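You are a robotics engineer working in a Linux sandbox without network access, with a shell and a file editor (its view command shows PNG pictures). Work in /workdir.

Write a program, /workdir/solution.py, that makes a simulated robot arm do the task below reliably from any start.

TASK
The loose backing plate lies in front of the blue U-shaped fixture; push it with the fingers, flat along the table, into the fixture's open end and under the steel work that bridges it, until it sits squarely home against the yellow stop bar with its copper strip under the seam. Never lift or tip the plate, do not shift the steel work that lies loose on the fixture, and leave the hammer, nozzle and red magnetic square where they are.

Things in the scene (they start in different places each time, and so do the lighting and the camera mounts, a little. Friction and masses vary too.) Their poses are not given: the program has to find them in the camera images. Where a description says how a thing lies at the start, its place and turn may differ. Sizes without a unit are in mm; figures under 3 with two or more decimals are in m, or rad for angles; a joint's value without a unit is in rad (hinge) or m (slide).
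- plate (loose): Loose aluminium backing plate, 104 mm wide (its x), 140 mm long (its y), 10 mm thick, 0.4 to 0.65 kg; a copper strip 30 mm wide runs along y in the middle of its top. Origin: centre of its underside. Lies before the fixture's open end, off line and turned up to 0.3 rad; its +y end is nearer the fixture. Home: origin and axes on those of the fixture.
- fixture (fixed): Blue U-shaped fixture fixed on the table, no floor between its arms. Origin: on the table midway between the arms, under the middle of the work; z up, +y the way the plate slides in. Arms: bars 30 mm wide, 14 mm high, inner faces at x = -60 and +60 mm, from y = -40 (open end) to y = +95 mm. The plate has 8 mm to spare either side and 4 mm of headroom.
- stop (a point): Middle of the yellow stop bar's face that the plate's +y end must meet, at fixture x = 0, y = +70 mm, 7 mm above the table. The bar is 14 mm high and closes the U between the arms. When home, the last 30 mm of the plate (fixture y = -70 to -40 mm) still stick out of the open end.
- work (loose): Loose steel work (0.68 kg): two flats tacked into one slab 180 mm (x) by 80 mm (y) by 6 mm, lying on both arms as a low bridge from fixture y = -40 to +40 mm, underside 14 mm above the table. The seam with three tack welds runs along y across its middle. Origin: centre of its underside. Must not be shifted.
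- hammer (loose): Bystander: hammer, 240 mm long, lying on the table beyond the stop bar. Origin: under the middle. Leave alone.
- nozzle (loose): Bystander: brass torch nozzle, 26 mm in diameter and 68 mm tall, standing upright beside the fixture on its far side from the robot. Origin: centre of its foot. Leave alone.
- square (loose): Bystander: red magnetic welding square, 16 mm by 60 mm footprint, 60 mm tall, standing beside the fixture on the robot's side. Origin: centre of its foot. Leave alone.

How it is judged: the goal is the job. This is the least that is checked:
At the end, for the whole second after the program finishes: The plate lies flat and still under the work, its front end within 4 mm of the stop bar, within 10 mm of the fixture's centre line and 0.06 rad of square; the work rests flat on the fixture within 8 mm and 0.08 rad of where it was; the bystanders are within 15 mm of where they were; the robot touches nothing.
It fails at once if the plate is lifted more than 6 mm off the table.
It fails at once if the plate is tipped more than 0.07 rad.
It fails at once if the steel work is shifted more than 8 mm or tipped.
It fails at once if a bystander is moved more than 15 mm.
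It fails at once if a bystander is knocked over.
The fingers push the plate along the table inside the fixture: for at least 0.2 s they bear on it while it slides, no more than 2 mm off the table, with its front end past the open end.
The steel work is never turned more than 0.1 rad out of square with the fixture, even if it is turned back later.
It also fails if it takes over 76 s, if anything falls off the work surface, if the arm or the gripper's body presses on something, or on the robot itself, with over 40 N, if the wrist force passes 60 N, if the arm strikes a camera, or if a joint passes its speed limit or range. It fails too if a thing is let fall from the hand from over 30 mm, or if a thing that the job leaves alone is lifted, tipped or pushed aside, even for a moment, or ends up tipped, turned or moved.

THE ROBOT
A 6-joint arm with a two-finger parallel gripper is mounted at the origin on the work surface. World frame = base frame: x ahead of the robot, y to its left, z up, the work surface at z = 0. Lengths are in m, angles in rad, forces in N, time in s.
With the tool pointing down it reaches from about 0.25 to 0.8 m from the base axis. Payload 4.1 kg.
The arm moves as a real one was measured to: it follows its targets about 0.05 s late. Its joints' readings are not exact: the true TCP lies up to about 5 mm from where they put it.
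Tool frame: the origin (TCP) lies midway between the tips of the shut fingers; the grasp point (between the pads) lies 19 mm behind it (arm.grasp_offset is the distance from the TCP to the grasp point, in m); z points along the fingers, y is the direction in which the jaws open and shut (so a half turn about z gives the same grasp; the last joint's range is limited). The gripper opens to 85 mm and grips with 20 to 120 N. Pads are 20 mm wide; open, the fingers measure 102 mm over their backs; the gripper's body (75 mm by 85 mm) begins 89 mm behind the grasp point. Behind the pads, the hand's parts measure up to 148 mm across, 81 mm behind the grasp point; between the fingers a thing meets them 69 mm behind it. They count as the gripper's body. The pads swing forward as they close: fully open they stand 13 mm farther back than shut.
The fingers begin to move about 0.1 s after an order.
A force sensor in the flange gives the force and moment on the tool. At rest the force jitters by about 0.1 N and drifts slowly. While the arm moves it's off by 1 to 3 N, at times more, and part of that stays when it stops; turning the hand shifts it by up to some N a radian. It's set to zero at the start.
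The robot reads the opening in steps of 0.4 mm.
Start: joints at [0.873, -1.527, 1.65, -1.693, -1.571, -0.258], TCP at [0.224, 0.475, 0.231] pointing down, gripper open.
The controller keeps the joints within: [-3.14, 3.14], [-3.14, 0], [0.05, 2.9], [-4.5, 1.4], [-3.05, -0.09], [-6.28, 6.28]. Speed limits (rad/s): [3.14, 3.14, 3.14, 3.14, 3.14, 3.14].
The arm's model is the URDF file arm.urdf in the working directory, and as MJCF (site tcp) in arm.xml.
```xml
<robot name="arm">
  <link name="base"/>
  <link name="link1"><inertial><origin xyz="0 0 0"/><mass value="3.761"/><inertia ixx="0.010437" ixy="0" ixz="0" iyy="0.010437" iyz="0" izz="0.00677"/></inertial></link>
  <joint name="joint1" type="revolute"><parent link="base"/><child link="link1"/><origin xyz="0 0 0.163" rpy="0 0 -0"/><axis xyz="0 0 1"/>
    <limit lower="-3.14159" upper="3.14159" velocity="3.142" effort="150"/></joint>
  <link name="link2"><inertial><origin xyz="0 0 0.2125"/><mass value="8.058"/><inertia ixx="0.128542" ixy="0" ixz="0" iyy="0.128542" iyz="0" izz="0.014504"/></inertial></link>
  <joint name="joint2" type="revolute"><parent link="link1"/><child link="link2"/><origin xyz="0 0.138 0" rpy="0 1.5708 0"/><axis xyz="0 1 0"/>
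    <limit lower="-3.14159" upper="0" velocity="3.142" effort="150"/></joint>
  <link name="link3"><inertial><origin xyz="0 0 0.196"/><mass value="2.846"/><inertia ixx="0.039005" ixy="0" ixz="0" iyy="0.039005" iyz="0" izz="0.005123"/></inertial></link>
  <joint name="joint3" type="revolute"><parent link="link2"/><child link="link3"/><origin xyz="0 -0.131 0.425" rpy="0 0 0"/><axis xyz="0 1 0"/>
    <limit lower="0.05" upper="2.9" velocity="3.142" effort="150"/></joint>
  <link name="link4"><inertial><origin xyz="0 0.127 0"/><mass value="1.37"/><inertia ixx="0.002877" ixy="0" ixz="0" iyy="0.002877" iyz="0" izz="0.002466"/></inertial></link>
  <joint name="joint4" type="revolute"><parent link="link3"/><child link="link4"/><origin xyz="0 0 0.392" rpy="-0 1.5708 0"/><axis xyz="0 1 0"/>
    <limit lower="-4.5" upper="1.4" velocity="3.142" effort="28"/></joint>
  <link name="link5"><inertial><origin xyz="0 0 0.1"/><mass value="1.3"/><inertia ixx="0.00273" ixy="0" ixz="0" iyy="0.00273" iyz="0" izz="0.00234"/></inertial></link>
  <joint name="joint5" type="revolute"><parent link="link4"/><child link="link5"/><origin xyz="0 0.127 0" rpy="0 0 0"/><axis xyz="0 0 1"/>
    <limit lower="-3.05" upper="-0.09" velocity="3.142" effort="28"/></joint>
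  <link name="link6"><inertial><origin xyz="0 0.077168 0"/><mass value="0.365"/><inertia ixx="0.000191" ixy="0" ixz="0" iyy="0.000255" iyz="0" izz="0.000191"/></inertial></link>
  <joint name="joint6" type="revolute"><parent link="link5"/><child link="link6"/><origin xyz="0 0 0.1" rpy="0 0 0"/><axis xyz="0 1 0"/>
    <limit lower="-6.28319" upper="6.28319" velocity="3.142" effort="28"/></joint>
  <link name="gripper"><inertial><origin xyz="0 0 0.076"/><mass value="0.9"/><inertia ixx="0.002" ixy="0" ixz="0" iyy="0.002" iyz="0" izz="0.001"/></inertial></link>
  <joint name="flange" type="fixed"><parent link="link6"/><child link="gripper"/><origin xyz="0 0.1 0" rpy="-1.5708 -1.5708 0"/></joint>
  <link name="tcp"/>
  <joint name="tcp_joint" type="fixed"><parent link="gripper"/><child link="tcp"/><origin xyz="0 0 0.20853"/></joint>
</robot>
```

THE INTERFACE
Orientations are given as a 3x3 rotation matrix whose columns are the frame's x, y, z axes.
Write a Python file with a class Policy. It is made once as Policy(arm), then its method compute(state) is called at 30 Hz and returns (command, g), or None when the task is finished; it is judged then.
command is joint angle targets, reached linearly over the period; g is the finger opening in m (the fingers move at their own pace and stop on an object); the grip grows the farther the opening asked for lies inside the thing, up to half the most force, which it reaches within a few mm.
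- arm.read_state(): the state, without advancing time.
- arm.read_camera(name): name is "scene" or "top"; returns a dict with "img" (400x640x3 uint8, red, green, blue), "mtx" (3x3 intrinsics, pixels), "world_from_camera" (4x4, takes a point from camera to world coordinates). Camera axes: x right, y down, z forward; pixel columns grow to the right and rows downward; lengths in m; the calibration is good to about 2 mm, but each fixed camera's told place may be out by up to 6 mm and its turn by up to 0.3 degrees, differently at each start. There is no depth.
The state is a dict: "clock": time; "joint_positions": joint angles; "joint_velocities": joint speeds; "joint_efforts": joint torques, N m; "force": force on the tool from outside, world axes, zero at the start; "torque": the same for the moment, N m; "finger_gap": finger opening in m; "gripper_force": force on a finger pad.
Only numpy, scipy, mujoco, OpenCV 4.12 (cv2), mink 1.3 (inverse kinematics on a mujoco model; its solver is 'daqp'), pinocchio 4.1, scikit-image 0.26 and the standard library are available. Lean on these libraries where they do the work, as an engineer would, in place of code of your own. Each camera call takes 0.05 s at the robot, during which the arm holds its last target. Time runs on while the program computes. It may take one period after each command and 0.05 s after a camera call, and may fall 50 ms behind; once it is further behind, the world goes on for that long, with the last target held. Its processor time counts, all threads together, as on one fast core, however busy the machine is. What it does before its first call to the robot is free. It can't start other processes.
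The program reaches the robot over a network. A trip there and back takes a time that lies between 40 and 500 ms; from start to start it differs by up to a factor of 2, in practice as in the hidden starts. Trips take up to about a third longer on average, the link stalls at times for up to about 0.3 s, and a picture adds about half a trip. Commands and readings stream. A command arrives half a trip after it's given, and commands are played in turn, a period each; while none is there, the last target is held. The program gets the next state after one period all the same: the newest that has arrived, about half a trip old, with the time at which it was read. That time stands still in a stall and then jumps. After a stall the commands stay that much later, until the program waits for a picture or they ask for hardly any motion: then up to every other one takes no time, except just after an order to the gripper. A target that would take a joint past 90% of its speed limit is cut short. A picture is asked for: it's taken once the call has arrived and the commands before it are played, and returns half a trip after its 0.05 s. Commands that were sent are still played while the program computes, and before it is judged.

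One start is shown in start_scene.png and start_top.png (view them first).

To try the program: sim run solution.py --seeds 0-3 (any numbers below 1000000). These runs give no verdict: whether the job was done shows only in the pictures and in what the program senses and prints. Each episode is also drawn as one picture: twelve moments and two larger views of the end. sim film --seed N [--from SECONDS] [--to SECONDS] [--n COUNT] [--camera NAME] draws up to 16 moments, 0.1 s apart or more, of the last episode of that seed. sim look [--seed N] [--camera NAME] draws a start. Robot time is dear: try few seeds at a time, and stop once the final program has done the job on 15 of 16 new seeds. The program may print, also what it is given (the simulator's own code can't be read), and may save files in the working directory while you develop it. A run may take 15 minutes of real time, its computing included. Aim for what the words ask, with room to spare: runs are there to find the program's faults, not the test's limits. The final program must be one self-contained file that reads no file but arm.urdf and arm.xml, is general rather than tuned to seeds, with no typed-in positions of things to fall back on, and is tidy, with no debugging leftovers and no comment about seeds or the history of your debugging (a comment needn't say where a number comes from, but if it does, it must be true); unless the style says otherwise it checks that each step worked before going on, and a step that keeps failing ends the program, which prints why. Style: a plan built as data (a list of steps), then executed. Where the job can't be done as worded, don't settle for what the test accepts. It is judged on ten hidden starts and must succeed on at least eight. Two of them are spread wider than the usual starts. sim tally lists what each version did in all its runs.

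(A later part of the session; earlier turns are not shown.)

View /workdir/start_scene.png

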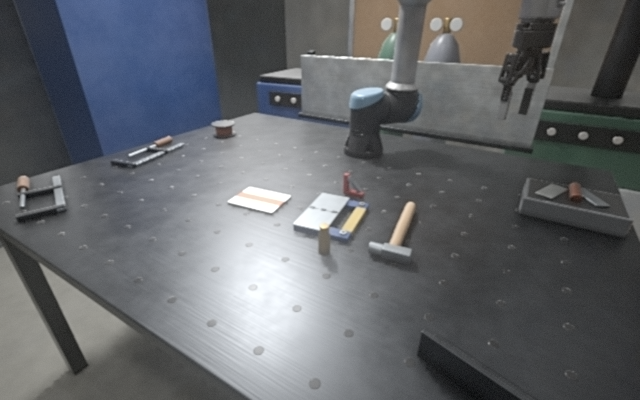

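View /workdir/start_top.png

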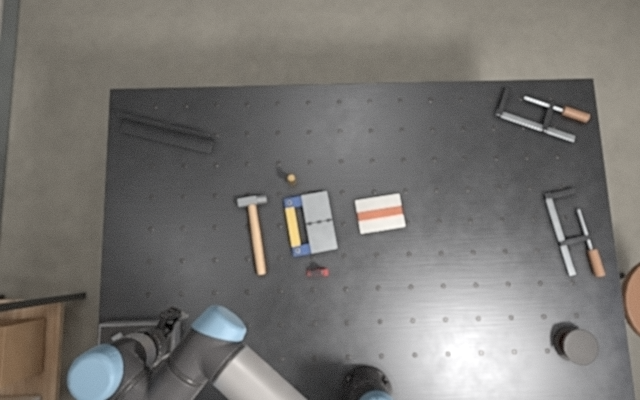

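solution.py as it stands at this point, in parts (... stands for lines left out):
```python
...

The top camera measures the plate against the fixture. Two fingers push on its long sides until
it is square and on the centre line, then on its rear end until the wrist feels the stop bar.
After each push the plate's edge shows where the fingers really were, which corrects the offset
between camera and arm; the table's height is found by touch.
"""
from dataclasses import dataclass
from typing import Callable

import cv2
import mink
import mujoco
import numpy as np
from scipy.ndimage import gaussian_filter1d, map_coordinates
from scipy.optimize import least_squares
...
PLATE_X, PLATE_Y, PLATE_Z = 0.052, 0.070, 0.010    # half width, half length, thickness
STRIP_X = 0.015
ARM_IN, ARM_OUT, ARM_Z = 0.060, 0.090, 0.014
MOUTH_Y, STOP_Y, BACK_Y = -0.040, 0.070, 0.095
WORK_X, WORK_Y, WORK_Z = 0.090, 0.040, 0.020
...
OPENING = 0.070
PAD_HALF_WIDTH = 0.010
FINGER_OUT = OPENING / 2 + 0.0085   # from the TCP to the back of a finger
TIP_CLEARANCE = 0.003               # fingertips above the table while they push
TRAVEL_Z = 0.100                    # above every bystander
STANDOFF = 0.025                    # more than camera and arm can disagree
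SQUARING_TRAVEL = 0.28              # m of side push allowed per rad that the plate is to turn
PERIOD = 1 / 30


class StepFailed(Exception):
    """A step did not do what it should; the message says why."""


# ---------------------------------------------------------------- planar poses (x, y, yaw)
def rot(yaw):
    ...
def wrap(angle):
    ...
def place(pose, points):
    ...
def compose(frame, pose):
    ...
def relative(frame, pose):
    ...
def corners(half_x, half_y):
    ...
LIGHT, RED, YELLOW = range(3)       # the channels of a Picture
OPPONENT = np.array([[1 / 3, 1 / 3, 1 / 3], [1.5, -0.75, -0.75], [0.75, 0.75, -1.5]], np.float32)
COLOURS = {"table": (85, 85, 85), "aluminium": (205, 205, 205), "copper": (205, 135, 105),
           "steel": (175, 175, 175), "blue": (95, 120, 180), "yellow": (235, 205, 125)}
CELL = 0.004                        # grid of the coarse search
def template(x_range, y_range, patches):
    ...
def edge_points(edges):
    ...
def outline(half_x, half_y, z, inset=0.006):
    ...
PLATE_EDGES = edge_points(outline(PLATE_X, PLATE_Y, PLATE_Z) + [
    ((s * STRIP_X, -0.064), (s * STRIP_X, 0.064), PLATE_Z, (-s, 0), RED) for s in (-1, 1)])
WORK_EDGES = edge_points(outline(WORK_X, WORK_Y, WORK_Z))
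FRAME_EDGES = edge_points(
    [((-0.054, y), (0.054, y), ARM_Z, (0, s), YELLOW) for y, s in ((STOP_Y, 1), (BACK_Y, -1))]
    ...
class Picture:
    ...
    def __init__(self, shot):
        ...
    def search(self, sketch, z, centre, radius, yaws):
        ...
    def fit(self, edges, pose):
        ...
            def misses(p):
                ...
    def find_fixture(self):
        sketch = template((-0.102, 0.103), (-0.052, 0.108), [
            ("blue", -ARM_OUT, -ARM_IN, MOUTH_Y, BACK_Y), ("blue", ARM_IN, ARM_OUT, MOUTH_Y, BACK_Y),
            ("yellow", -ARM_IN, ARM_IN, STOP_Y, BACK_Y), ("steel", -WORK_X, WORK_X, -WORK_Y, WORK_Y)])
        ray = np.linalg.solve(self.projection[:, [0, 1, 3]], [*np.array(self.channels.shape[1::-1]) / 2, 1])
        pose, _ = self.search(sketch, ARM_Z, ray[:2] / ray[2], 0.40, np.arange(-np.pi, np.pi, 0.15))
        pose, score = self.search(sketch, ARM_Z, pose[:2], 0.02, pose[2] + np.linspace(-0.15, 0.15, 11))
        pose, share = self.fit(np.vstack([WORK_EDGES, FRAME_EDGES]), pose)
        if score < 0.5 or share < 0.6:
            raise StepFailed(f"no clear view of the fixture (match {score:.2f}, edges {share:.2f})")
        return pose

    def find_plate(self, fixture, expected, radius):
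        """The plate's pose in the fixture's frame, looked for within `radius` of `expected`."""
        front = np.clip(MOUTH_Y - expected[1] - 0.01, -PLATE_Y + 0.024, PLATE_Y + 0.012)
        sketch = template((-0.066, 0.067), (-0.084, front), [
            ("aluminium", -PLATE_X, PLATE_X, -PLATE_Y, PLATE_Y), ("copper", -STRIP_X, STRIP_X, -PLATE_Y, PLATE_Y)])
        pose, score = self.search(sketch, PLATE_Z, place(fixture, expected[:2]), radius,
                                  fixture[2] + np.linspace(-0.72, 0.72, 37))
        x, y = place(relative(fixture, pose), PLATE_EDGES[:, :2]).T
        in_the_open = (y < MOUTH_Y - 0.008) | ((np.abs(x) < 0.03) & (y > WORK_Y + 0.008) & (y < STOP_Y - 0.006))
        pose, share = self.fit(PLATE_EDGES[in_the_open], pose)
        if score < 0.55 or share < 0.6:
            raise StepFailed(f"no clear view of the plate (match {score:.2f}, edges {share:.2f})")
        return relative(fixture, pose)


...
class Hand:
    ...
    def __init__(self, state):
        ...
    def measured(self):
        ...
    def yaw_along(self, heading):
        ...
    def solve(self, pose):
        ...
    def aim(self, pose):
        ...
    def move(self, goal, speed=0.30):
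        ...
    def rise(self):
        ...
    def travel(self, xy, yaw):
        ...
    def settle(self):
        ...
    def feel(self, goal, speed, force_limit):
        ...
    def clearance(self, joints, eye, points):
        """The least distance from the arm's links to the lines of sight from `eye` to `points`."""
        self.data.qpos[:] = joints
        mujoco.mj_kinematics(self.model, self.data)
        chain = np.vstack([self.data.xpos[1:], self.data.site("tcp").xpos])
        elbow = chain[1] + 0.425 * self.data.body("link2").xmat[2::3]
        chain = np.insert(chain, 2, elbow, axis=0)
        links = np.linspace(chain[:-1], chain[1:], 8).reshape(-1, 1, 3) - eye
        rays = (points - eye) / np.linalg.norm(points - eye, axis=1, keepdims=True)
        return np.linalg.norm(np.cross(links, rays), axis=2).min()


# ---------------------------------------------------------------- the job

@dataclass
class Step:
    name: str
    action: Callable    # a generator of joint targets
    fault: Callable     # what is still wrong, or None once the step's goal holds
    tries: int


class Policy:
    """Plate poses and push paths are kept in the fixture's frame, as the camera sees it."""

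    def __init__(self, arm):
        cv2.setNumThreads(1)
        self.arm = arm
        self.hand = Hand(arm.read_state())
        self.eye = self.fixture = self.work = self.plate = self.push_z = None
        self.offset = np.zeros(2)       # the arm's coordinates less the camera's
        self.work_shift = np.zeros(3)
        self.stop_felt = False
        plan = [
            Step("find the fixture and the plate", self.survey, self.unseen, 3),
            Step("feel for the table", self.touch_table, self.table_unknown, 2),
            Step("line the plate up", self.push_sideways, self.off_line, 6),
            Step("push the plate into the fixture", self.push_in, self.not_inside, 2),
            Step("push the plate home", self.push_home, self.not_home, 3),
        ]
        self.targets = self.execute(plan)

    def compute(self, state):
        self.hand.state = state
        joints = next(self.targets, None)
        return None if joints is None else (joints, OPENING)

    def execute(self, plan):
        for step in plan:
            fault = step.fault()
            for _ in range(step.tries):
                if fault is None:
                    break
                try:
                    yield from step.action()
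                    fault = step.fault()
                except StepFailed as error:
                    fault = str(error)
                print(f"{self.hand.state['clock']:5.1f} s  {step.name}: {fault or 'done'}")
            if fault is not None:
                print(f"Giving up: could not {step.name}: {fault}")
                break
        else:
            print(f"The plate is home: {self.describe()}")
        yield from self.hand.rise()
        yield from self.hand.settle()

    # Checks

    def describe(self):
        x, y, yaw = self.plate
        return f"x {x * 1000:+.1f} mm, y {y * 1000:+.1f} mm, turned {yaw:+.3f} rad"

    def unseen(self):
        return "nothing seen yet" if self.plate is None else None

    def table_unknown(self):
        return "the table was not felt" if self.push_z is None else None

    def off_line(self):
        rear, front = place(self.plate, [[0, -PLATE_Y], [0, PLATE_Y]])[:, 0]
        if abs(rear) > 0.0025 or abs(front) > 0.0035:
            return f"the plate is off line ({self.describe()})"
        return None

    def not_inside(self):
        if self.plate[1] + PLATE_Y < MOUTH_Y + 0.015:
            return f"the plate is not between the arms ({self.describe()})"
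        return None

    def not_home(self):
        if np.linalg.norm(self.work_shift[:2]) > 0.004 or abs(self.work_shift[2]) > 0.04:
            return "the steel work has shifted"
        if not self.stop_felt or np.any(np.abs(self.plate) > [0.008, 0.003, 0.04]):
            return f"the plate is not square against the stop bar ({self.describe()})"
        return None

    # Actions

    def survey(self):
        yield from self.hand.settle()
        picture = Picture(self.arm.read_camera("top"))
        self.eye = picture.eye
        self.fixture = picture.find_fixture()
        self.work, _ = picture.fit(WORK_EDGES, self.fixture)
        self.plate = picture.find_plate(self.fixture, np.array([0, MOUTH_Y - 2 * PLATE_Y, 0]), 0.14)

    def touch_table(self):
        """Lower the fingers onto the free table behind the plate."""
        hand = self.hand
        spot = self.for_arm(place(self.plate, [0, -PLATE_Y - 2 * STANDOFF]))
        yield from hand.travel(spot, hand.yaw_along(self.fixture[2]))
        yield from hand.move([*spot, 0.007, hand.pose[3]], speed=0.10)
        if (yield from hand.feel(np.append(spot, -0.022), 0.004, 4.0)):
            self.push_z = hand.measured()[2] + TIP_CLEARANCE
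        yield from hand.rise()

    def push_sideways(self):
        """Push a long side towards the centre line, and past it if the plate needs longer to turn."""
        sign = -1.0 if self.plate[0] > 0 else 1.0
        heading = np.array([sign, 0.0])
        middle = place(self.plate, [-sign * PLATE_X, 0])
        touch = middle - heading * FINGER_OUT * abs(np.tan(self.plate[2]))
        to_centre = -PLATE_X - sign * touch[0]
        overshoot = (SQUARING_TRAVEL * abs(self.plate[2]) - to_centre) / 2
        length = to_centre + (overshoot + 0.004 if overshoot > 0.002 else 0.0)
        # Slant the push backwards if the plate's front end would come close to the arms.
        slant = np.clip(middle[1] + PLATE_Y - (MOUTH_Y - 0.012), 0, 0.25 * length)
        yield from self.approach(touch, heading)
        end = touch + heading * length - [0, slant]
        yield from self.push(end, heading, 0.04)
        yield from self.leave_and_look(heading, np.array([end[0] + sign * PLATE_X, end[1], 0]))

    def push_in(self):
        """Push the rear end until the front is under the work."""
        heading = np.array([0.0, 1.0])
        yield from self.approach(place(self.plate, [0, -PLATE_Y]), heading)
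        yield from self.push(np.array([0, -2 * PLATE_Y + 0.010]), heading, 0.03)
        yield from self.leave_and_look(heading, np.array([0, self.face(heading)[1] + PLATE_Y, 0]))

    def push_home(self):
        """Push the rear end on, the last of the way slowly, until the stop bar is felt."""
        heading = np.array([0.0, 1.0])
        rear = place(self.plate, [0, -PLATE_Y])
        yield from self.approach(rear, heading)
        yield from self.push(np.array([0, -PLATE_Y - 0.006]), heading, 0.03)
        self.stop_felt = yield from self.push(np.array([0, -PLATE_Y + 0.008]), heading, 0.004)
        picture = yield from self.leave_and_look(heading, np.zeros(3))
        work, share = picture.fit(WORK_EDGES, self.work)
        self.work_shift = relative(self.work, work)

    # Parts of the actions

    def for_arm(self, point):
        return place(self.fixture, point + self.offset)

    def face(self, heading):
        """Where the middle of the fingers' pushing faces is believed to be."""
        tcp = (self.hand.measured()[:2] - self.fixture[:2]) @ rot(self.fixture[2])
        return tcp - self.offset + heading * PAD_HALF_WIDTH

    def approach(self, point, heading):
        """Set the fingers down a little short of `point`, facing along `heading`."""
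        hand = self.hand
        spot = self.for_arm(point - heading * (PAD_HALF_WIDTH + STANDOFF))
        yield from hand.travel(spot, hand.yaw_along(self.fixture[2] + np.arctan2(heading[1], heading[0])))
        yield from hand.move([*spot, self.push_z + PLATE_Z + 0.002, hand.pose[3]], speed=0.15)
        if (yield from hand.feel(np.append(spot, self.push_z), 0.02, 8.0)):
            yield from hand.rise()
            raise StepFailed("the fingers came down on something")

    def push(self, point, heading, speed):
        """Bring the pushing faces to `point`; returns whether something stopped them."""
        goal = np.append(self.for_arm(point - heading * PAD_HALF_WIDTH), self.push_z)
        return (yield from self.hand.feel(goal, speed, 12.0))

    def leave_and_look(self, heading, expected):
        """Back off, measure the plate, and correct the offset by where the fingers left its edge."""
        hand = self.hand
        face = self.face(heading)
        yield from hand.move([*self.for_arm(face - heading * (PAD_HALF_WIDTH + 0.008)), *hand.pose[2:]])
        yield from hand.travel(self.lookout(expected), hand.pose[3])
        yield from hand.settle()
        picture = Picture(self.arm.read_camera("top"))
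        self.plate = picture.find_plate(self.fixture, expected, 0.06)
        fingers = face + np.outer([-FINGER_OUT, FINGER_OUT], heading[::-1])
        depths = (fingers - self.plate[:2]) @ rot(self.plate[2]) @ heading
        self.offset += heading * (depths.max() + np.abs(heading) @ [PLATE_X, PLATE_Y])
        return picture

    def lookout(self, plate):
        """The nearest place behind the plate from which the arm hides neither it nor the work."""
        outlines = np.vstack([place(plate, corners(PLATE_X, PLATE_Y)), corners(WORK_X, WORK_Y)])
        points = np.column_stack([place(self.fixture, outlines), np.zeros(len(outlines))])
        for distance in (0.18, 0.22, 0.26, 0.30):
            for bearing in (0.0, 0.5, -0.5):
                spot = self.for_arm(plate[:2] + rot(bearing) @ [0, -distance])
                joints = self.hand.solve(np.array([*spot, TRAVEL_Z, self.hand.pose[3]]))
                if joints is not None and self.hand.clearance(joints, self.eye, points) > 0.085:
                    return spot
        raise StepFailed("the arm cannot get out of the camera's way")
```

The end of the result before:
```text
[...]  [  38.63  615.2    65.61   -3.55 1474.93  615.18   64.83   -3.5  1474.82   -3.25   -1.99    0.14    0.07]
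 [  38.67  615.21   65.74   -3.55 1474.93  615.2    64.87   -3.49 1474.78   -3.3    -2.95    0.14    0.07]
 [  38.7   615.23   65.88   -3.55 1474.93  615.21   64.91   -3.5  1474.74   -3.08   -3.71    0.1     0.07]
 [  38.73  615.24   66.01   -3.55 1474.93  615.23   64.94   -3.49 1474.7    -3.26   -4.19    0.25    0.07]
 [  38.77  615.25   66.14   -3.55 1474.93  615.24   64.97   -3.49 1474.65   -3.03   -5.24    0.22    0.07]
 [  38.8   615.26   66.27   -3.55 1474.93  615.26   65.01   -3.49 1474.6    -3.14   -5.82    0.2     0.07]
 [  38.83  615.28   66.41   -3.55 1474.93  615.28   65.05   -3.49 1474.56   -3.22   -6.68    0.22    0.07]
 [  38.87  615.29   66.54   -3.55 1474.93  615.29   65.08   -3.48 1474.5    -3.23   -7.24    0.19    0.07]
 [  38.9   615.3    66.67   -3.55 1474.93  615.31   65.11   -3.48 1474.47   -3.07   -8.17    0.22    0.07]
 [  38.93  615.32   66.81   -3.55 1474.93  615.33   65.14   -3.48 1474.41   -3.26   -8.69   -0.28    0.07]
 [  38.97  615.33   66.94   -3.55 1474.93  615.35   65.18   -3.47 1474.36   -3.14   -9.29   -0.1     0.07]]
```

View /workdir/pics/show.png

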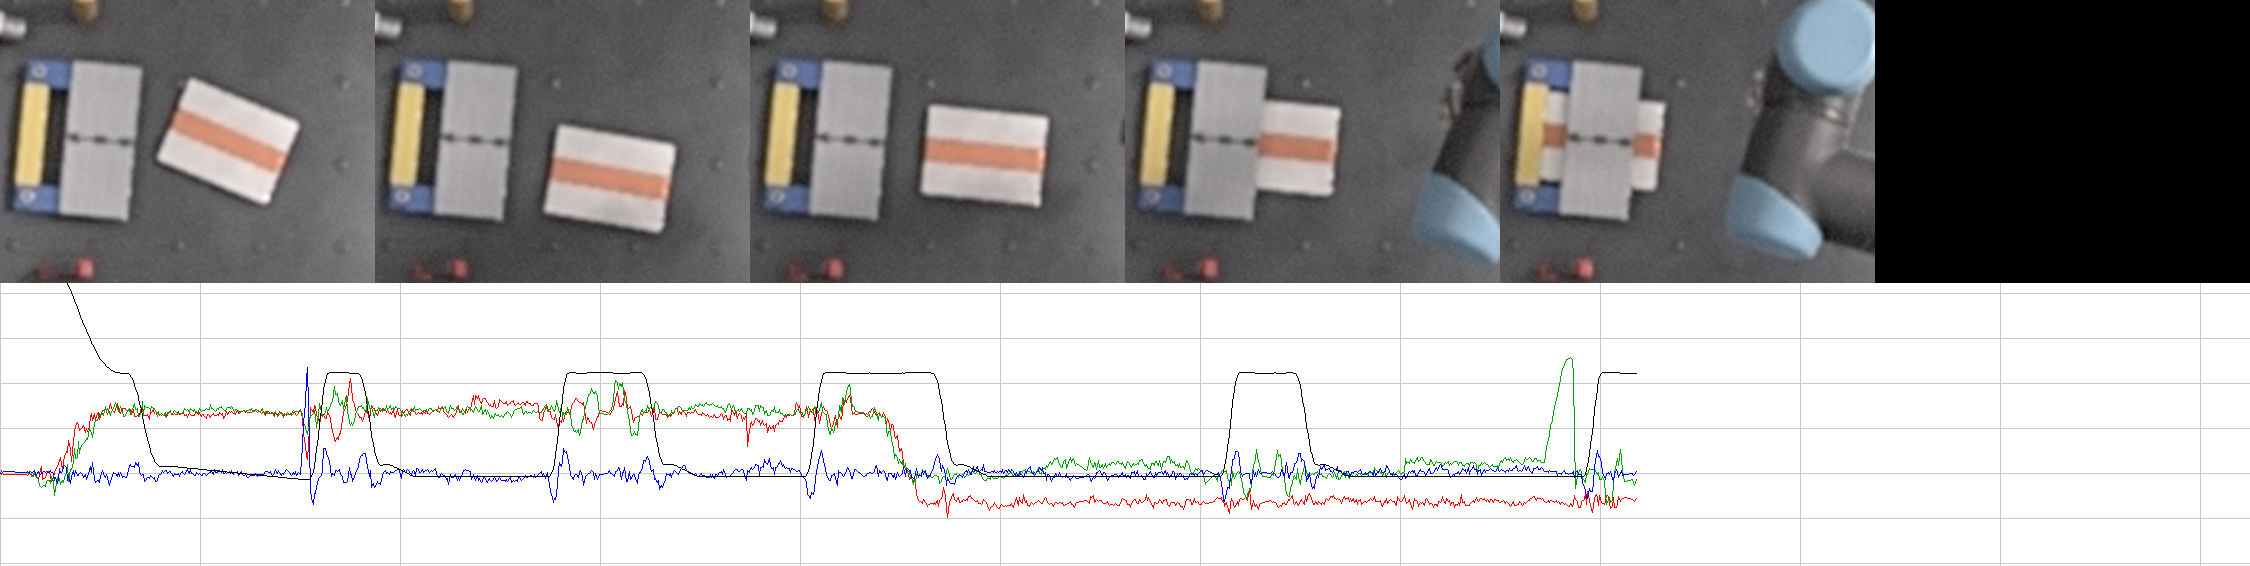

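```bash
cd /workdir; cat > dev/tb.py <<'E'
import sys; sys.path.insert(0,'.')
from solution import *
import pickle,glob
np.set_printoptions(precision=0,suppress=True,linewidth=200)
rng=np.random.default_rng(0)
for f in sorted(glob.glob('data/g_*')):
    d=pickle.load(open(f,'rb')); p=Picture(d['top0']); F=p.find_fixture(); P=p.find_plate(F,np.array([0,-.18,0]),.14)
    out=[]
    for ch,z,xs in ((RED,.06,(-.22,-.1)),(YELLOW,.068,(.1,.22))):
        X,Y=np.meshgrid(np.arange(*xs,.002),np.arange(-.1,.11,.002)); pts=np.c_[X.ravel(),Y.ravel()]
        u,v,w=(np.c_[place(F,pts),np.full(len(pts),z),np.ones(len(pts))]@p.projection.T).T
        val=map_coordinates(p.channels[...,ch],[v/w,u/w],order=1); m=pts[val>val.max()*.6]
        out+= [m[:,0].mean(),m[:,1].min()]
    errs=[]
    for g,tint,gl in ((.45,(1,1,1),0),(1.5,(1,1,1),0),(1,(1.15,1,.8),0),(1,(.85,1,1.15),0),(1,(1,1,1),70),(1.2,(1,1,1),100)):
        s=dict(d['top1']); s['img']=np.clip(s['img']*g*np.array(tint)+gl+rng.normal(0,2,s['img'].shape),0,255).astype('u1')
        try:
            q=Picture(s); F2=q.find_fixture(); P2=q.find_plate(F2,np.array([0,-.18,0]),.14); errs.append('%.1f/%.0f'%(np.abs(P2-P)[:2].max()*1e3,abs(P2-P)[2]*1e3))
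        except StepFailed as e: errs.append(str(e))
    print(P*1e3,np.array(out)*1e3,errs)
E
python3 dev/tb.py
```

```text
[  34. -177. -137.] [-164.   -4.  157.   44.] ['0.5/1', '0.7/0', '0.7/1', '0.1/4', '0.4/1', 'no clear view of the fixture (match 0.49, edges 0.63)']
[  17. -198.   20.] [-140.    4.  129.   14.] ['0.1/1', '0.5/3', '0.3/0', '0.2/1', '0.3/2', 'no clear view of the fixture (match 0.34, edges 0.30)']
[  40. -172.  -14.] [-153.   32.  154.   52.] ['0.4/3', '0.9/1', '0.2/2', '0.1/4', '0.3/4', 'no clear view of the fixture (match 0.44, edges 0.63)']
[  46. -169.    5.] [-140.   -2.  148.   20.] ['0.7/5', '0.4/1', '0.3/1', '0.1/3', '0.2/0', 'no clear view of the fixture (match 0.50, edges 0.63)']
[ -23. -178. -261.] [-147.   30.  136.   38.] ['0.2/2', '0.2/2', '0.5/6', '0.1/2', '0.6/2', '0.3/7']
[  -5. -168. -211.] [-149.   16.  156.   34.] ['0.2/3', '0.2/1', '0.2/0', '0.2/2', '0.1/1', '0.4/2']
[ -22. -149. -164.] [-156.    2.  138.   18.] ['0.2/6', '0.6/3', '0.3/0', '0.2/1', '0.6/1', 'no clear view of the fixture (match 0.46, edges 0.58)']
[  15. -154. -299.] [-158.   -4.  151.   22.] ['0.1/0', '0.7/0', '0.1/1', '0.1/0', '0.3/0', '0.3/0']
[  30. -195.   10.] [-164.   38.  136.   32.] ['0.4/1', '0.2/2', '0.3/5', '0.1/0', '0.3/0', 'no clear view of the fixture (match 0.49, edges 0.63)']
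[ -18. -176. -148.] [-146.   -2.  135.   28.] ['0.4/1', '0.5/4', '0.4/2', '0.2/0', '0.4/0', '0.6/2']
[   7. -152.  -97.] [-146.   32.  132.   40.] ['0.2/3', '0.5/0', '0.2/2', '0.2/2', '0.3/2', '0.7/3']
[  26. -194.  214.] [-146.   -6.  130.   -2.] ['0.2/1', '1.7/8', '0.2/0', '0.5/5', '0.8/3', 'no clear view of the fixture (match 0.43, edges 0.56)']
```

```bash
cd /workdir; for s in $(seq 100 147); do sim look --seed $s --camera top; done > /tmp/looks; head -2 /tmp/looks; python3 - <<'E'
import cv2,re,numpy as np
fs=re.findall(r'/workdir/\S+png',open('/tmp/looks').read())
ims=[cv2.resize(cv2.imread(f),(640,400))[100:310,190:490] for f in fs]
cv2.imwrite('pics/many.png',np.vstack([np.hstack(ims[i:i+6]) for i in range(0,48,6)]))
E
```

View /workdir/pics/many.png

```text
picture: /workdir/pics/look_1.png
picture: /workdir/pics/look_2.png
```

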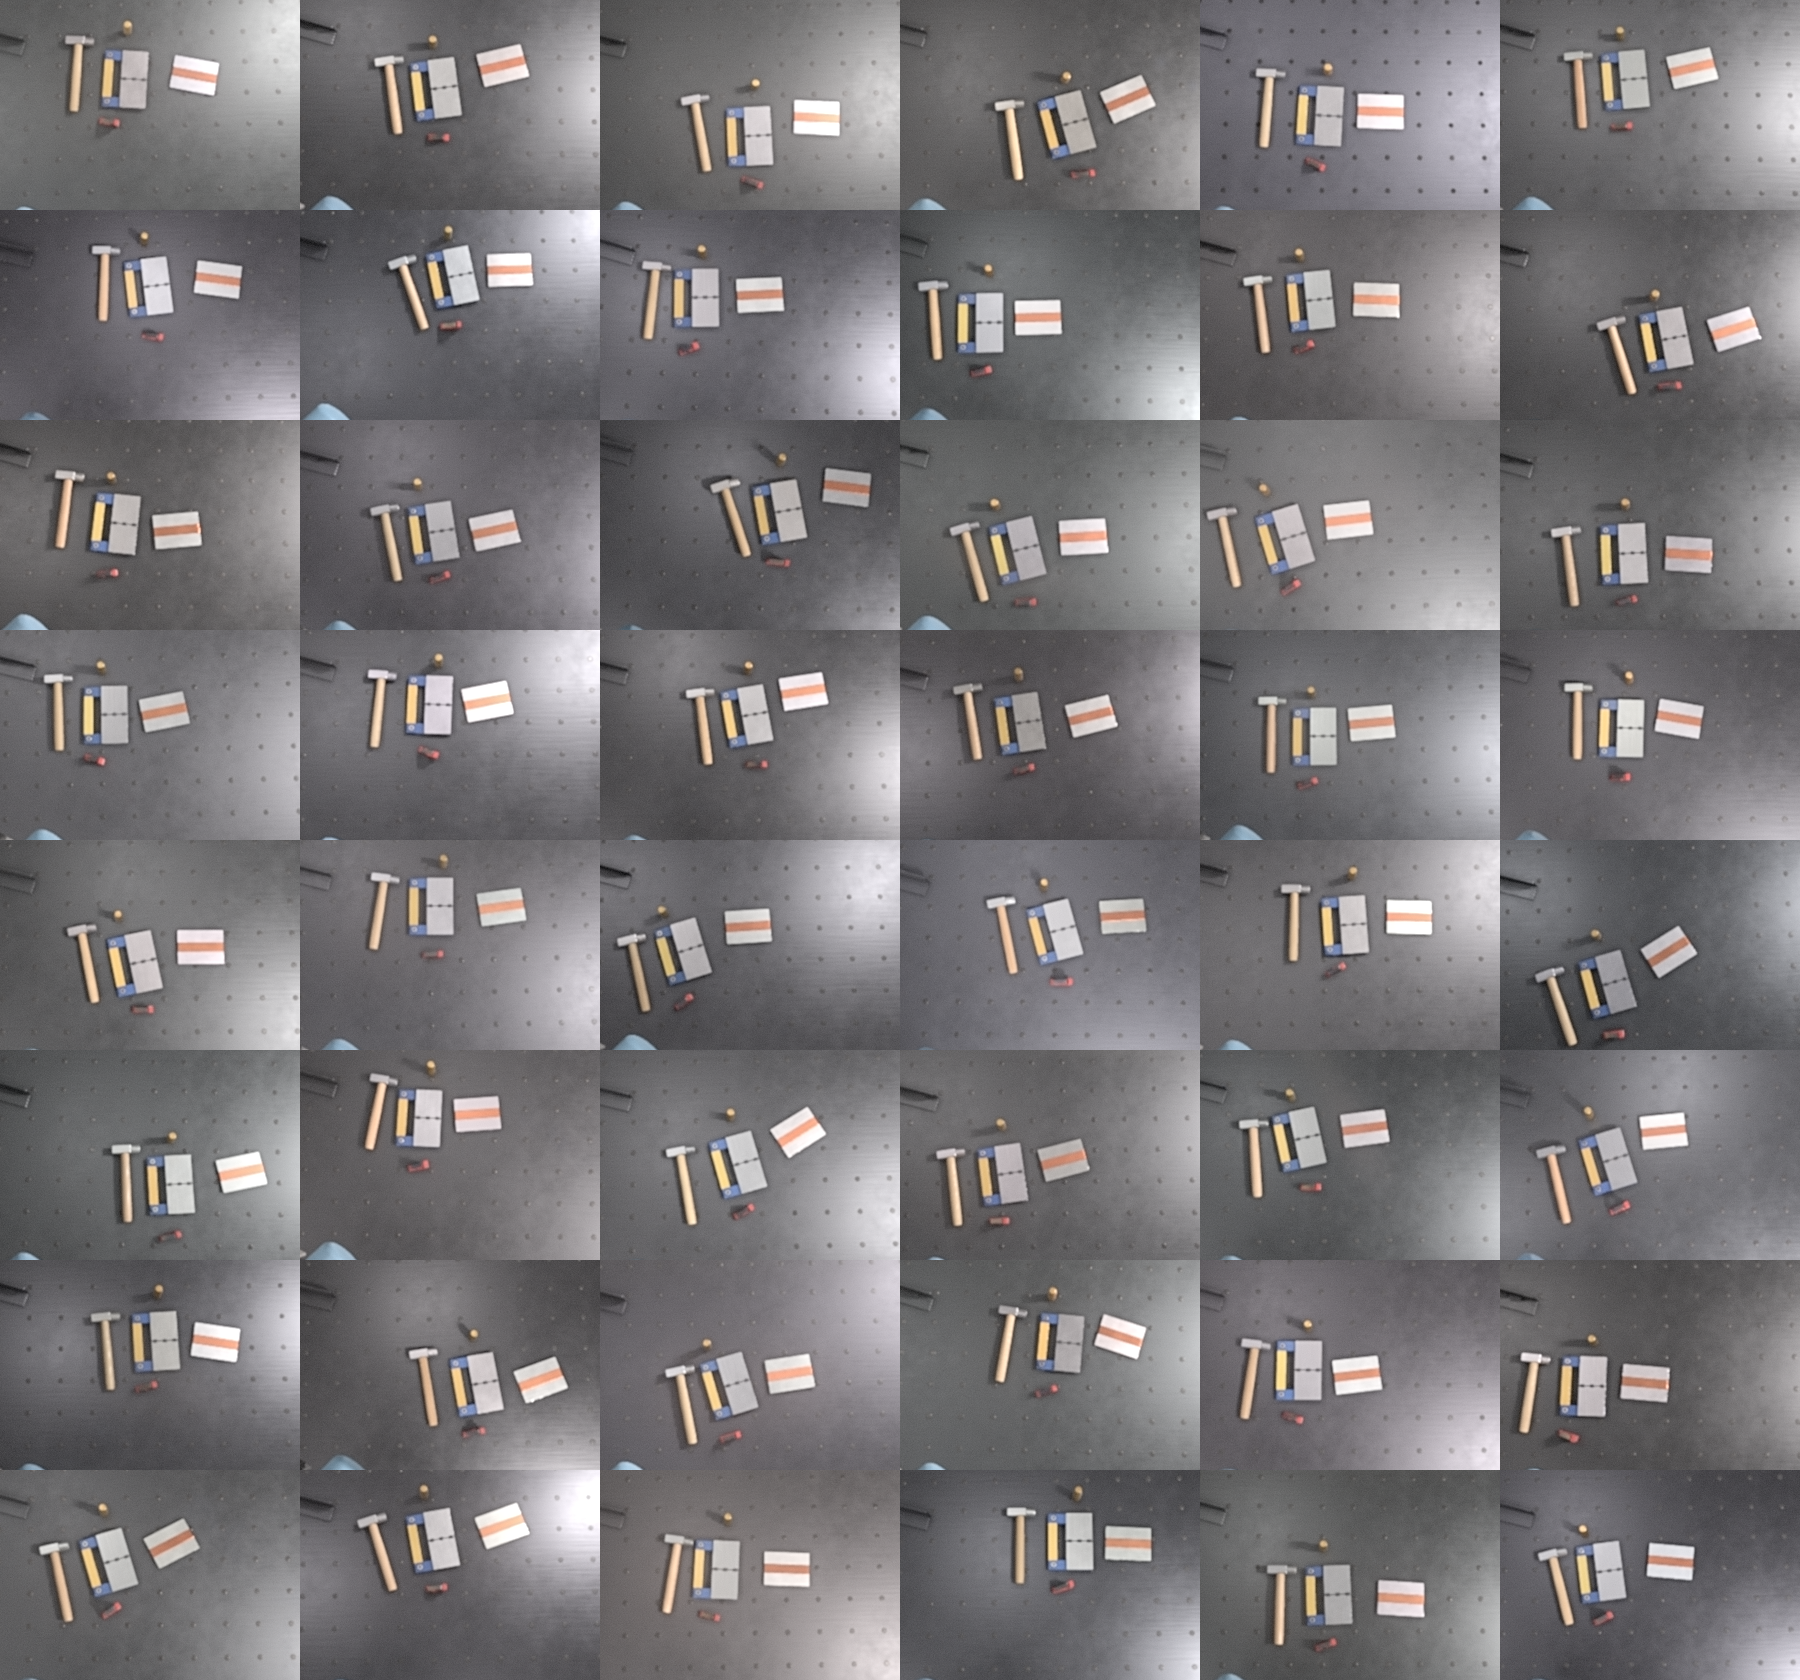

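```bash
cd /workdir; python3 - <<'E'
s=open('solution.py').read()
i=s.index('# ---------------------------------------------------------------- the job')
s=s[:i]+'''# ---------------------------------------------------------------- the job

@dataclass
class Step:
    name: str
    action: Callable    # a generator of joint targets
    fault: Callable     # what is still wrong, or None once the step's goal holds
    tries: int          # allowed before the goal holds


@dataclass
class Push:
    """How a push ended."""
    heading: np.ndarray
    face: np.ndarray    # the middle of the fingers' pushing faces


class Policy:
    """Plate poses and push paths are kept in the fixture's frame, as the camera sees it."""

    def __init__(self, arm):
        cv2.setNumThreads(1)
        self.arm = arm
        self.hand = Hand(arm.read_state())
        self.eye = self.fixture = self.work = self.plate = self.push_z = None
        self.unmeasured = None          # the last Push, until the plate has been seen again
        self.offset = np.zeros(2)       # the arm's coordinates less the camera's
        self.sight_margin = SIGHT_MARGIN
        self.work_shift = np.zeros(3)
        self.stop_felt = False
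        plan = [
            Step("find the fixture and the plate", self.survey, self.unseen, 3),
            Step("measure the plate", self.measure, self.stale, 3),
            Step("leave the steel work in place", None, self.work_shifted, 0),
            Step("feel for the table", self.touch_table, self.table_unknown, 2),
            Step("line the plate up", self.push_sideways, self.off_line, 6),
            Step("push the plate into the fixture", self.push_in, self.not_inside, 3),
            Step("push the plate home", self.push_home, self.not_home, 3),
        ]
        self.targets = self.execute(plan)

    def compute(self, state):
        self.hand.state = state
        joints = next(self.targets, None)
        return None if joints is None else (joints, OPENING)

    def execute(self, plan):
        """Always work on the first step whose goal does not hold, until all of them hold."""
        tried = {step.name: 0 for step in plan}
        while True:
            for step in plan:
                if fault := step.fault():
                    break
                tried[step.name] = 0
            else:
                print(f"The plate is home: {self.describe()}")
                break
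            if tried[step.name] == step.tries:
                print(f"Giving up: could not {step.name}: {fault}")
                break
            tried[step.name] += 1
            print(f"{self.hand.state['clock']:5.1f} s  {step.name}: {fault}")
            try:
                yield from step.action()
            except StepFailed as error:
                print(f"         failed: {error}")
        yield from self.hand.rise()
        yield from self.hand.settle()

    # Checks

    def describe(self):
        x, y, yaw = self.plate
        return f"x {x * 1000:+.1f} mm, y {y * 1000:+.1f} mm, turned {yaw:+.3f} rad"

    def unseen(self):
        return "not seen yet" if self.plate is None else None

    def stale(self):
        return "not seen since it was pushed" if self.unmeasured else None

    def work_shifted(self):
        distance, turn = np.linalg.norm(self.work_shift[:2]), abs(self.work_shift[2])
        if distance > 0.005 or turn > 0.05:
            return f"it has moved {distance * 1000:.1f} mm and turned {turn:.3f} rad"
        return None

    def table_unknown(self):
        return "not felt yet" if self.push_z is None else None

    def off_line(self):
        rear, front = place(self.plate, [[0, -PLATE_Y], [0, PLATE_Y]])[:, 0]
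        if self.not_inside() and (abs(rear) > 0.0025 or abs(front) > 0.0035):
            return f"off line ({self.describe()})"
        return None

    def not_inside(self):
        if self.plate[1] + PLATE_Y < MOUTH_Y + 0.015:
            return f"not between the arms ({self.describe()})"
        return None

    def not_home(self):
        if not self.stop_felt or np.any(np.abs(self.plate) > [0.008, 0.003, 0.04]):
            return f"not square against the stop bar ({self.describe()})"
        return None

    # Actions

    def survey(self):
        yield from self.hand.settle()
        picture = Picture(self.arm.read_camera("top"))
        self.eye = picture.eye
        self.fixture = picture.find_fixture()
        self.work, _ = picture.fit(WORK_EDGES, self.fixture)
        self.plate = picture.find_plate(self.fixture, np.array([0, MOUTH_Y - 2 * PLATE_Y, 0]), 0.14)

    def measure(self):
        """Look at plate and work, and correct the offset by where the fingers left the plate's edge."""
        heading, face = self.unmeasured.heading, self.unmeasured.face
        half_depth = np.abs(heading) @ [PLATE_X, PLATE_Y]
        expected = np.append(face + heading * half_depth, 0)
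        yield from self.hand.travel(self.lookout(expected), self.hand.pose[3])
        yield from self.hand.settle()
        self.sight_margin += 0.025      # stand farther off next time, should this look fail
        picture = Picture(self.arm.read_camera("top"))
        plate = picture.find_plate(self.fixture, expected, 0.06)
        work, share = picture.fit(WORK_EDGES, self.work)
        if share < 0.5:
            raise StepFailed(f"no clear view of the steel work where it was (edges {share:.2f})")
        fingers = face + np.outer([-FINGER_OUT, FINGER_OUT], heading[::-1])
        overlap = half_depth + np.max((fingers - plate[:2]) @ rot(plate[2]) @ heading)
        self.offset += heading * np.clip(overlap, -STANDOFF, STANDOFF)
        self.plate, self.work_shift = plate, relative(self.work, work)
        self.unmeasured, self.sight_margin = None, SIGHT_MARGIN

    def touch_table(self):
        """Lower the fingers onto the free table behind the plate."""
        hand = self.hand
        spot = self.for_arm(place(self.plate, [0, -PLATE_Y - 2 * STANDOFF]))
        yield from hand.travel(spot, hand.yaw_along(self.fixture[2]))
        yield from hand.move([*spot, 0.005, hand.pose[3]], speed=0.10)
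        if (yield from hand.feel(np.append(spot, -0.022), 0.004, 4.0)):
            self.push_z = hand.measured()[2] + TIP_CLEARANCE
        yield from hand.rise()

    def push_sideways(self):
        """Push a long side towards the centre line, and past it if the plate needs longer to turn."""
        sign = -1.0 if self.plate[0] > 0 else 1.0
        heading = np.array([sign, 0.0])
        middle = place(self.plate, [-sign * PLATE_X, 0])
        touch = middle - heading * FINGER_OUT * abs(np.tan(self.plate[2]))
        to_centre = -PLATE_X - sign * touch[0]
        overshoot = (SQUARING_TRAVEL * abs(self.plate[2]) - to_centre) / 2
        length = to_centre + (overshoot + 0.004 if overshoot > 0.002 else 0.0)
        # Slant the push backwards if the plate's front end would come close to the arms.
        slant = np.clip(middle[1] + PLATE_Y - (MOUTH_Y - 0.012), 0, 0.25 * length)
        yield from self.push(touch, heading, [(touch + heading * length - [0, slant], 0.035)])

    def push_in(self):
        """Push the rear end until the front is under the middle of the work."""
        rear = place(self.plate, [0, -PLATE_Y])
        yield from self.push(rear, INWARDS, [([0, -2 * PLATE_Y], 0.03)])

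    def push_home(self):
        """Push the rear end on, the last of the way slowly, until the stop bar is felt."""
        rear = place(self.plate, [0, -PLATE_Y])
        legs = [([0, -PLATE_Y - 0.006], 0.03), ([0, -PLATE_Y + 0.008], 0.004)]
        self.stop_felt = yield from self.push(rear, INWARDS, legs)

    # Parts of the actions

    def for_arm(self, point):
        return place(self.fixture, point + self.offset)

    def push(self, touch, heading, legs):
        """Set the fingers down short of `touch`, push along legs of (end, speed), and back off.

        Returns whether something firm stopped the push.
        """
        hand = self.hand
        to_face = heading * PAD_HALF_WIDTH
        spot = self.for_arm(touch - to_face - heading * STANDOFF)
        yield from hand.travel(spot, hand.yaw_along(self.fixture[2] + np.arctan2(heading[1], heading[0])))
        yield from hand.move([*spot, self.push_z + PLATE_Z, hand.pose[3]], speed=0.15)
        if (yield from hand.feel(np.append(spot, self.push_z), 0.01, 6.0)):
            raise StepFailed("the fingers came down on something")
        for end, speed in legs:
            goal = np.append(self.for_arm(end - to_face), self.push_z)
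            if stopped := (yield from hand.feel(goal, speed, PUSH_FORCE)):
                break
        tcp = relative(self.fixture, np.append(hand.measured()[:2], 0))[:2] - self.offset
        self.unmeasured = Push(heading, tcp + to_face)
        yield from hand.move([*self.for_arm(tcp - heading * 0.008), *hand.pose[2:]])
        return stopped

    def lookout(self, plate):
        """A place behind the plate where the arm hides neither it nor the work, or least nearly."""
        outlines = np.vstack([place(plate, corners(PLATE_X, PLATE_Y)), corners(WORK_X, WORK_Y)])
        points = np.column_stack([place(self.fixture, outlines), np.zeros(len(outlines))])
        best_spot, best_margin = None, 0.0
        for distance, bearing in product((0.18, 0.22, 0.26, 0.30), (0.0, 0.4, -0.4, 0.8, -0.8)):
            spot = self.for_arm(plate[:2] + rot(bearing) @ [0, -distance])
            if not REACH[0] < np.linalg.norm(spot) < REACH[1]:
                continue
            joints = self.hand.solve(np.array([*spot, TRAVEL_Z, self.hand.pose[3]]))
            margin = 0.0 if joints is None else self.hand.clearance(joints, self.eye, points)
            if margin > self.sight_margin:
                return spot
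            if margin > best_margin:
                best_spot, best_margin = spot, margin
        if best_spot is None:
            raise StepFailed("the arm cannot get out of the camera's way")
        return best_spot
'''
s=s.replace("from typing import","from itertools import product\nfrom typing import")
s=s.replace("PERIOD = 1 / 30\n","""PUSH_FORCE = 10.0                   # N; well above what the sliding plate takes
SIGHT_MARGIN = 0.085                # from the links' axes to the camera's lines of sight
REACH = (0.30, 0.78)                # comfortable distances from the base axis
INWARDS = np.array([0.0, 1.0])
PERIOD = 1 / 30
""")
s=s.replace("elbow = chain[1] + 0.425 * self.data.body(\"link2\").xmat[2::3]","elbow = chain[1] + self.model.body(\"link3\").pos[2] * self.data.body(\"link2\").xmat[2::3]")
s=s.replace("score < 0.5 or share < 0.6","score < 0.45 or share < 0.55").replace("score < 0.55 or share < 0.6","score < 0.5 or share < 0.55")
open('solution.py','w').write(s)
E
cat solution.py dev/wrap.py > dev/try.py; time sim run dev/try.py --seeds 114,129,111,7 || sim run dev/try.py --seeds 114
```

```text
seed 114: ran (45.81 s, 0.36 s of it while the program computed)
  peaks (forces smoothed over 0.04 s; joint_speed as a share of its limit): {'wrist_N': 11.86, 'joint_speed': 0.53}
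  printed:
      0.0 s  find the fixture and the plate: not seen yet
      0.1 s  feel for the table: not felt yet
       dev x +41.5 mm, y -194.5 mm, turned -0.297 rad offset [0. 0.] z None work [0. 0. 0.]
      8.2 s  line the plate up: off line (x +41.5 mm, y -194.5 mm, turned -0.297 rad)
     14.6 s  measure the plate: not seen since it was pushed
     16.0 s  line the plate up: off line (x -24.4 mm, y -210.6 mm, turned -0.010 rad)
       dev x -24.4 mm, y -210.6 mm, turned -0.010 rad offset [4.6 0. ] z -0.0026775207388872483 work [-0.1  0.   0.1]
     21.3 s  measure the plate: not seen since it was pushed
     22.6 s  push the plate into the fixture: not between the arms (x -0.4 mm, y -210.6 mm, turned -0.006 rad)
       dev x -0.4 mm, y -210.6 mm, turned -0.006 rad offset [5.3 0. ] z -0.0026775207388872483 work [-0.2 -0.  -0.1]
     32.9 s  measure the plate: not seen since it was pushed
     34.0 s  push the plate home: not square against the stop bar (x +1.3 mm, y -77.2 mm, turned -0.007 rad)
       dev x +1.3 mm, y -77.2 mm, turned -0.007 rad offset [5.3 7.5] z -0.0026775207388872483 work [-0.1  0.6  0.6]
     43.0 s  measure the plate: not seen since it was pushed
    The plate is home: x +1.6 mm, y -0.1 mm, turned -0.008 rad
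       dev x +1.6 mm, y -0.1 mm, turned -0.008 rad offset [5.3 8.2] z -0.0026775207388872483 work [-0.1 -0.1 -0.5]
    0.40551 [ 0.59370766 -0.03812569  0.18278021]
seed 129: ran (43.53 s, 0.37 s of it while the program computed)
  peaks (forces smoothed over 0.04 s; joint_speed as a share of its limit): {'wrist_N': 13.62, 'joint_speed': 0.54}
  printed:
      0.0 s  find the fixture and the plate: not seen yet
      0.1 s  feel for the table: not felt yet
       dev x +43.3 mm, y -186.5 mm, turned +0.278 rad offset [0. 0.] z None work [0. 0. 0.]
      7.6 s  line the plate up: off line (x +43.3 mm, y -186.5 mm, turned +0.278 rad)
     13.9 s  measure the plate: not seen since it was pushed
     15.3 s  line the plate up: off line (x -17.7 mm, y -170.8 mm, turned +0.000 rad)
       dev x -17.7 mm, y -170.8 mm, turned +0.000 rad offset [1.7 0. ] z -0.0033960242621463603 work [-0.   0.1 -0.6]
     20.5 s  measure the plate: not seen since it was pushed
     21.9 s  push the plate into the fixture: not between the arms (x -0.1 mm, y -170.9 mm, turned +0.001 rad)
       dev x -0.1 mm, y -170.9 mm, turned +0.001 rad offset [1.8 0. ] z -0.0033960242621463603 work [ 0.   0.  -0.3]
     30.9 s  measure the plate: not seen since it was pushed
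     32.1 s  push the plate home: not square against the stop bar (x -0.1 mm, y -74.5 mm, turned -0.004 rad)
       dev x -0.1 mm, y -74.5 mm, turned -0.004 rad offset [1.8 4.6] z -0.0033960242621463603 work [0.  0.  0.1]
     40.6 s  measure the plate: not seen since it was pushed
    The plate is home: x +0.3 mm, y -1.3 mm, turned -0.003 rad
       dev x +0.3 mm, y -1.3 mm, turned -0.003 rad offset [1.8 4.5] z -0.0033960242621463603 work [-0.  -0.5  0.6]
    0.40556 [0.46138386 0.20488605 0.2655754 ]
seed 111: ran (44.22 s, 0.36 s of it while the program computed)
  peaks (forces smoothed over 0.04 s; joint_speed as a share of its limit): {'wrist_N': 13.14, 'joint_speed': 0.55}
  printed:
      0.0 s  find the fixture and the plate: not seen yet
      0.1 s  feel for the table: not felt yet
       dev x -6.6 mm, y -190.2 mm, turned +0.130 rad offset [0. 0.] z None work [0. 0. 0.]
      8.2 s  line the plate up: off line (x -6.6 mm, y -190.2 mm, turned +0.130 rad)
     13.5 s  measure the plate: not seen since it was pushed
     14.9 s  line the plate up: off line (x +15.8 mm, y -196.1 mm, turned +0.028 rad)
       dev x +15.8 mm, y -196.1 mm, turned +0.028 rad offset [1.7 0. ] z -0.0032455530817412674 work [-0.  -0.1  1.2]
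     20.1 s  measure the plate: not seen since it was pushed
     21.5 s  push the plate into the fixture: not between the arms (x +0.6 mm, y -194.4 mm, turned -0.002 rad)
       dev x +0.6 mm, y -194.4 mm, turned -0.002 rad offset [1.1 0. ] z -0.0032455530817412674 work [ 0.1 -0.1  0.5]
     31.3 s  measure the plate: not seen since it was pushed
     32.5 s  push the plate home: not square against the stop bar (x +1.2 mm, y -81.0 mm, turned -0.006 rad)
       dev x +1.2 mm, y -81.0 mm, turned -0.006 rad offset [ 1.1 11.3] z -0.0032455530817412674 work [0.1 0.2 0.6]
     41.3 s  measure the plate: not seen since it was pushed
    The plate is home: x +1.6 mm, y -2.0 mm, turned -0.004 rad
       dev x +1.6 mm, y -2.0 mm, turned -0.004 rad offset [ 1.1 12.3] z -0.0032455530817412674 work [ 0.1 -0.3  0.3]
    0.40849 [ 0.49943173 -0.01337353  0.16045701]
seed 7: ran (42.53 s, 0.38 s of it while the program computed)
  peaks (forces smoothed over 0.04 s; joint_speed as a share of its limit): {'wrist_N': 13.31, 'joint_speed': 0.53}
  printed:
      0.0 s  find the fixture and the plate: not seen yet
      0.1 s  feel for the table: not felt yet
       dev x +33.9 mm, y -176.6 mm, turned -0.138 rad offset [0. 0.] z None work [0. 0. 0.]
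      7.4 s  line the plate up: off line (x +33.9 mm, y -176.6 mm, turned -0.138 rad)
     13.0 s  measure the plate: not seen since it was pushed
     14.4 s  line the plate up: off line (x +3.7 mm, y -183.5 mm, turned -0.004 rad)
       dev x +3.7 mm, y -183.5 mm, turned -0.004 rad offset [-3.8  0. ] z -0.0035160912562845785 work [ 0.1  0.  -1.6]
     19.1 s  measure the plate: not seen since it was pushed
     20.6 s  push the plate into the fixture: not between the arms (x -0.0 mm, y -183.6 mm, turned -0.004 rad)
       dev x -0.0 mm, y -183.6 mm, turned -0.004 rad offset [-3.9  0. ] z -0.0035160912562845785 work [-0.1  0.  -0.5]
     29.9 s  measure the plate: not seen since it was pushed
     31.0 s  push the plate home: not square against the stop bar (x +0.4 mm, y -74.5 mm, turned -0.006 rad)
       dev x +0.4 mm, y -74.5 mm, turned -0.006 rad offset [-3.9  4.7] z -0.0035160912562845785 work [0.1 0.  0.4]
     39.6 s  measure the plate: not seen since it was pushed
    The plate is home: x +0.9 mm, y -0.7 mm, turned -0.008 rad
       dev x +0.9 mm, y -0.7 mm, turned -0.008 rad offset [-3.9  5. ] z -0.0035160912562845785 work [ 0.  -0.9 -1.1]
    0.36722 [ 0.58013565  0.25823789 -0.00387515]
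seed 7 drawn, picture: /workdir/pics/film_17_7.png
seed 111 drawn, picture: /workdir/pics/film_17_111.png
seed 114 drawn, picture: /workdir/pics/film_17_114.png
seed 129 drawn, picture: /workdir/pics/film_17_129.png
4 run

real	0m38.391s
user	0m0.032s
sys	0m0.010s
```

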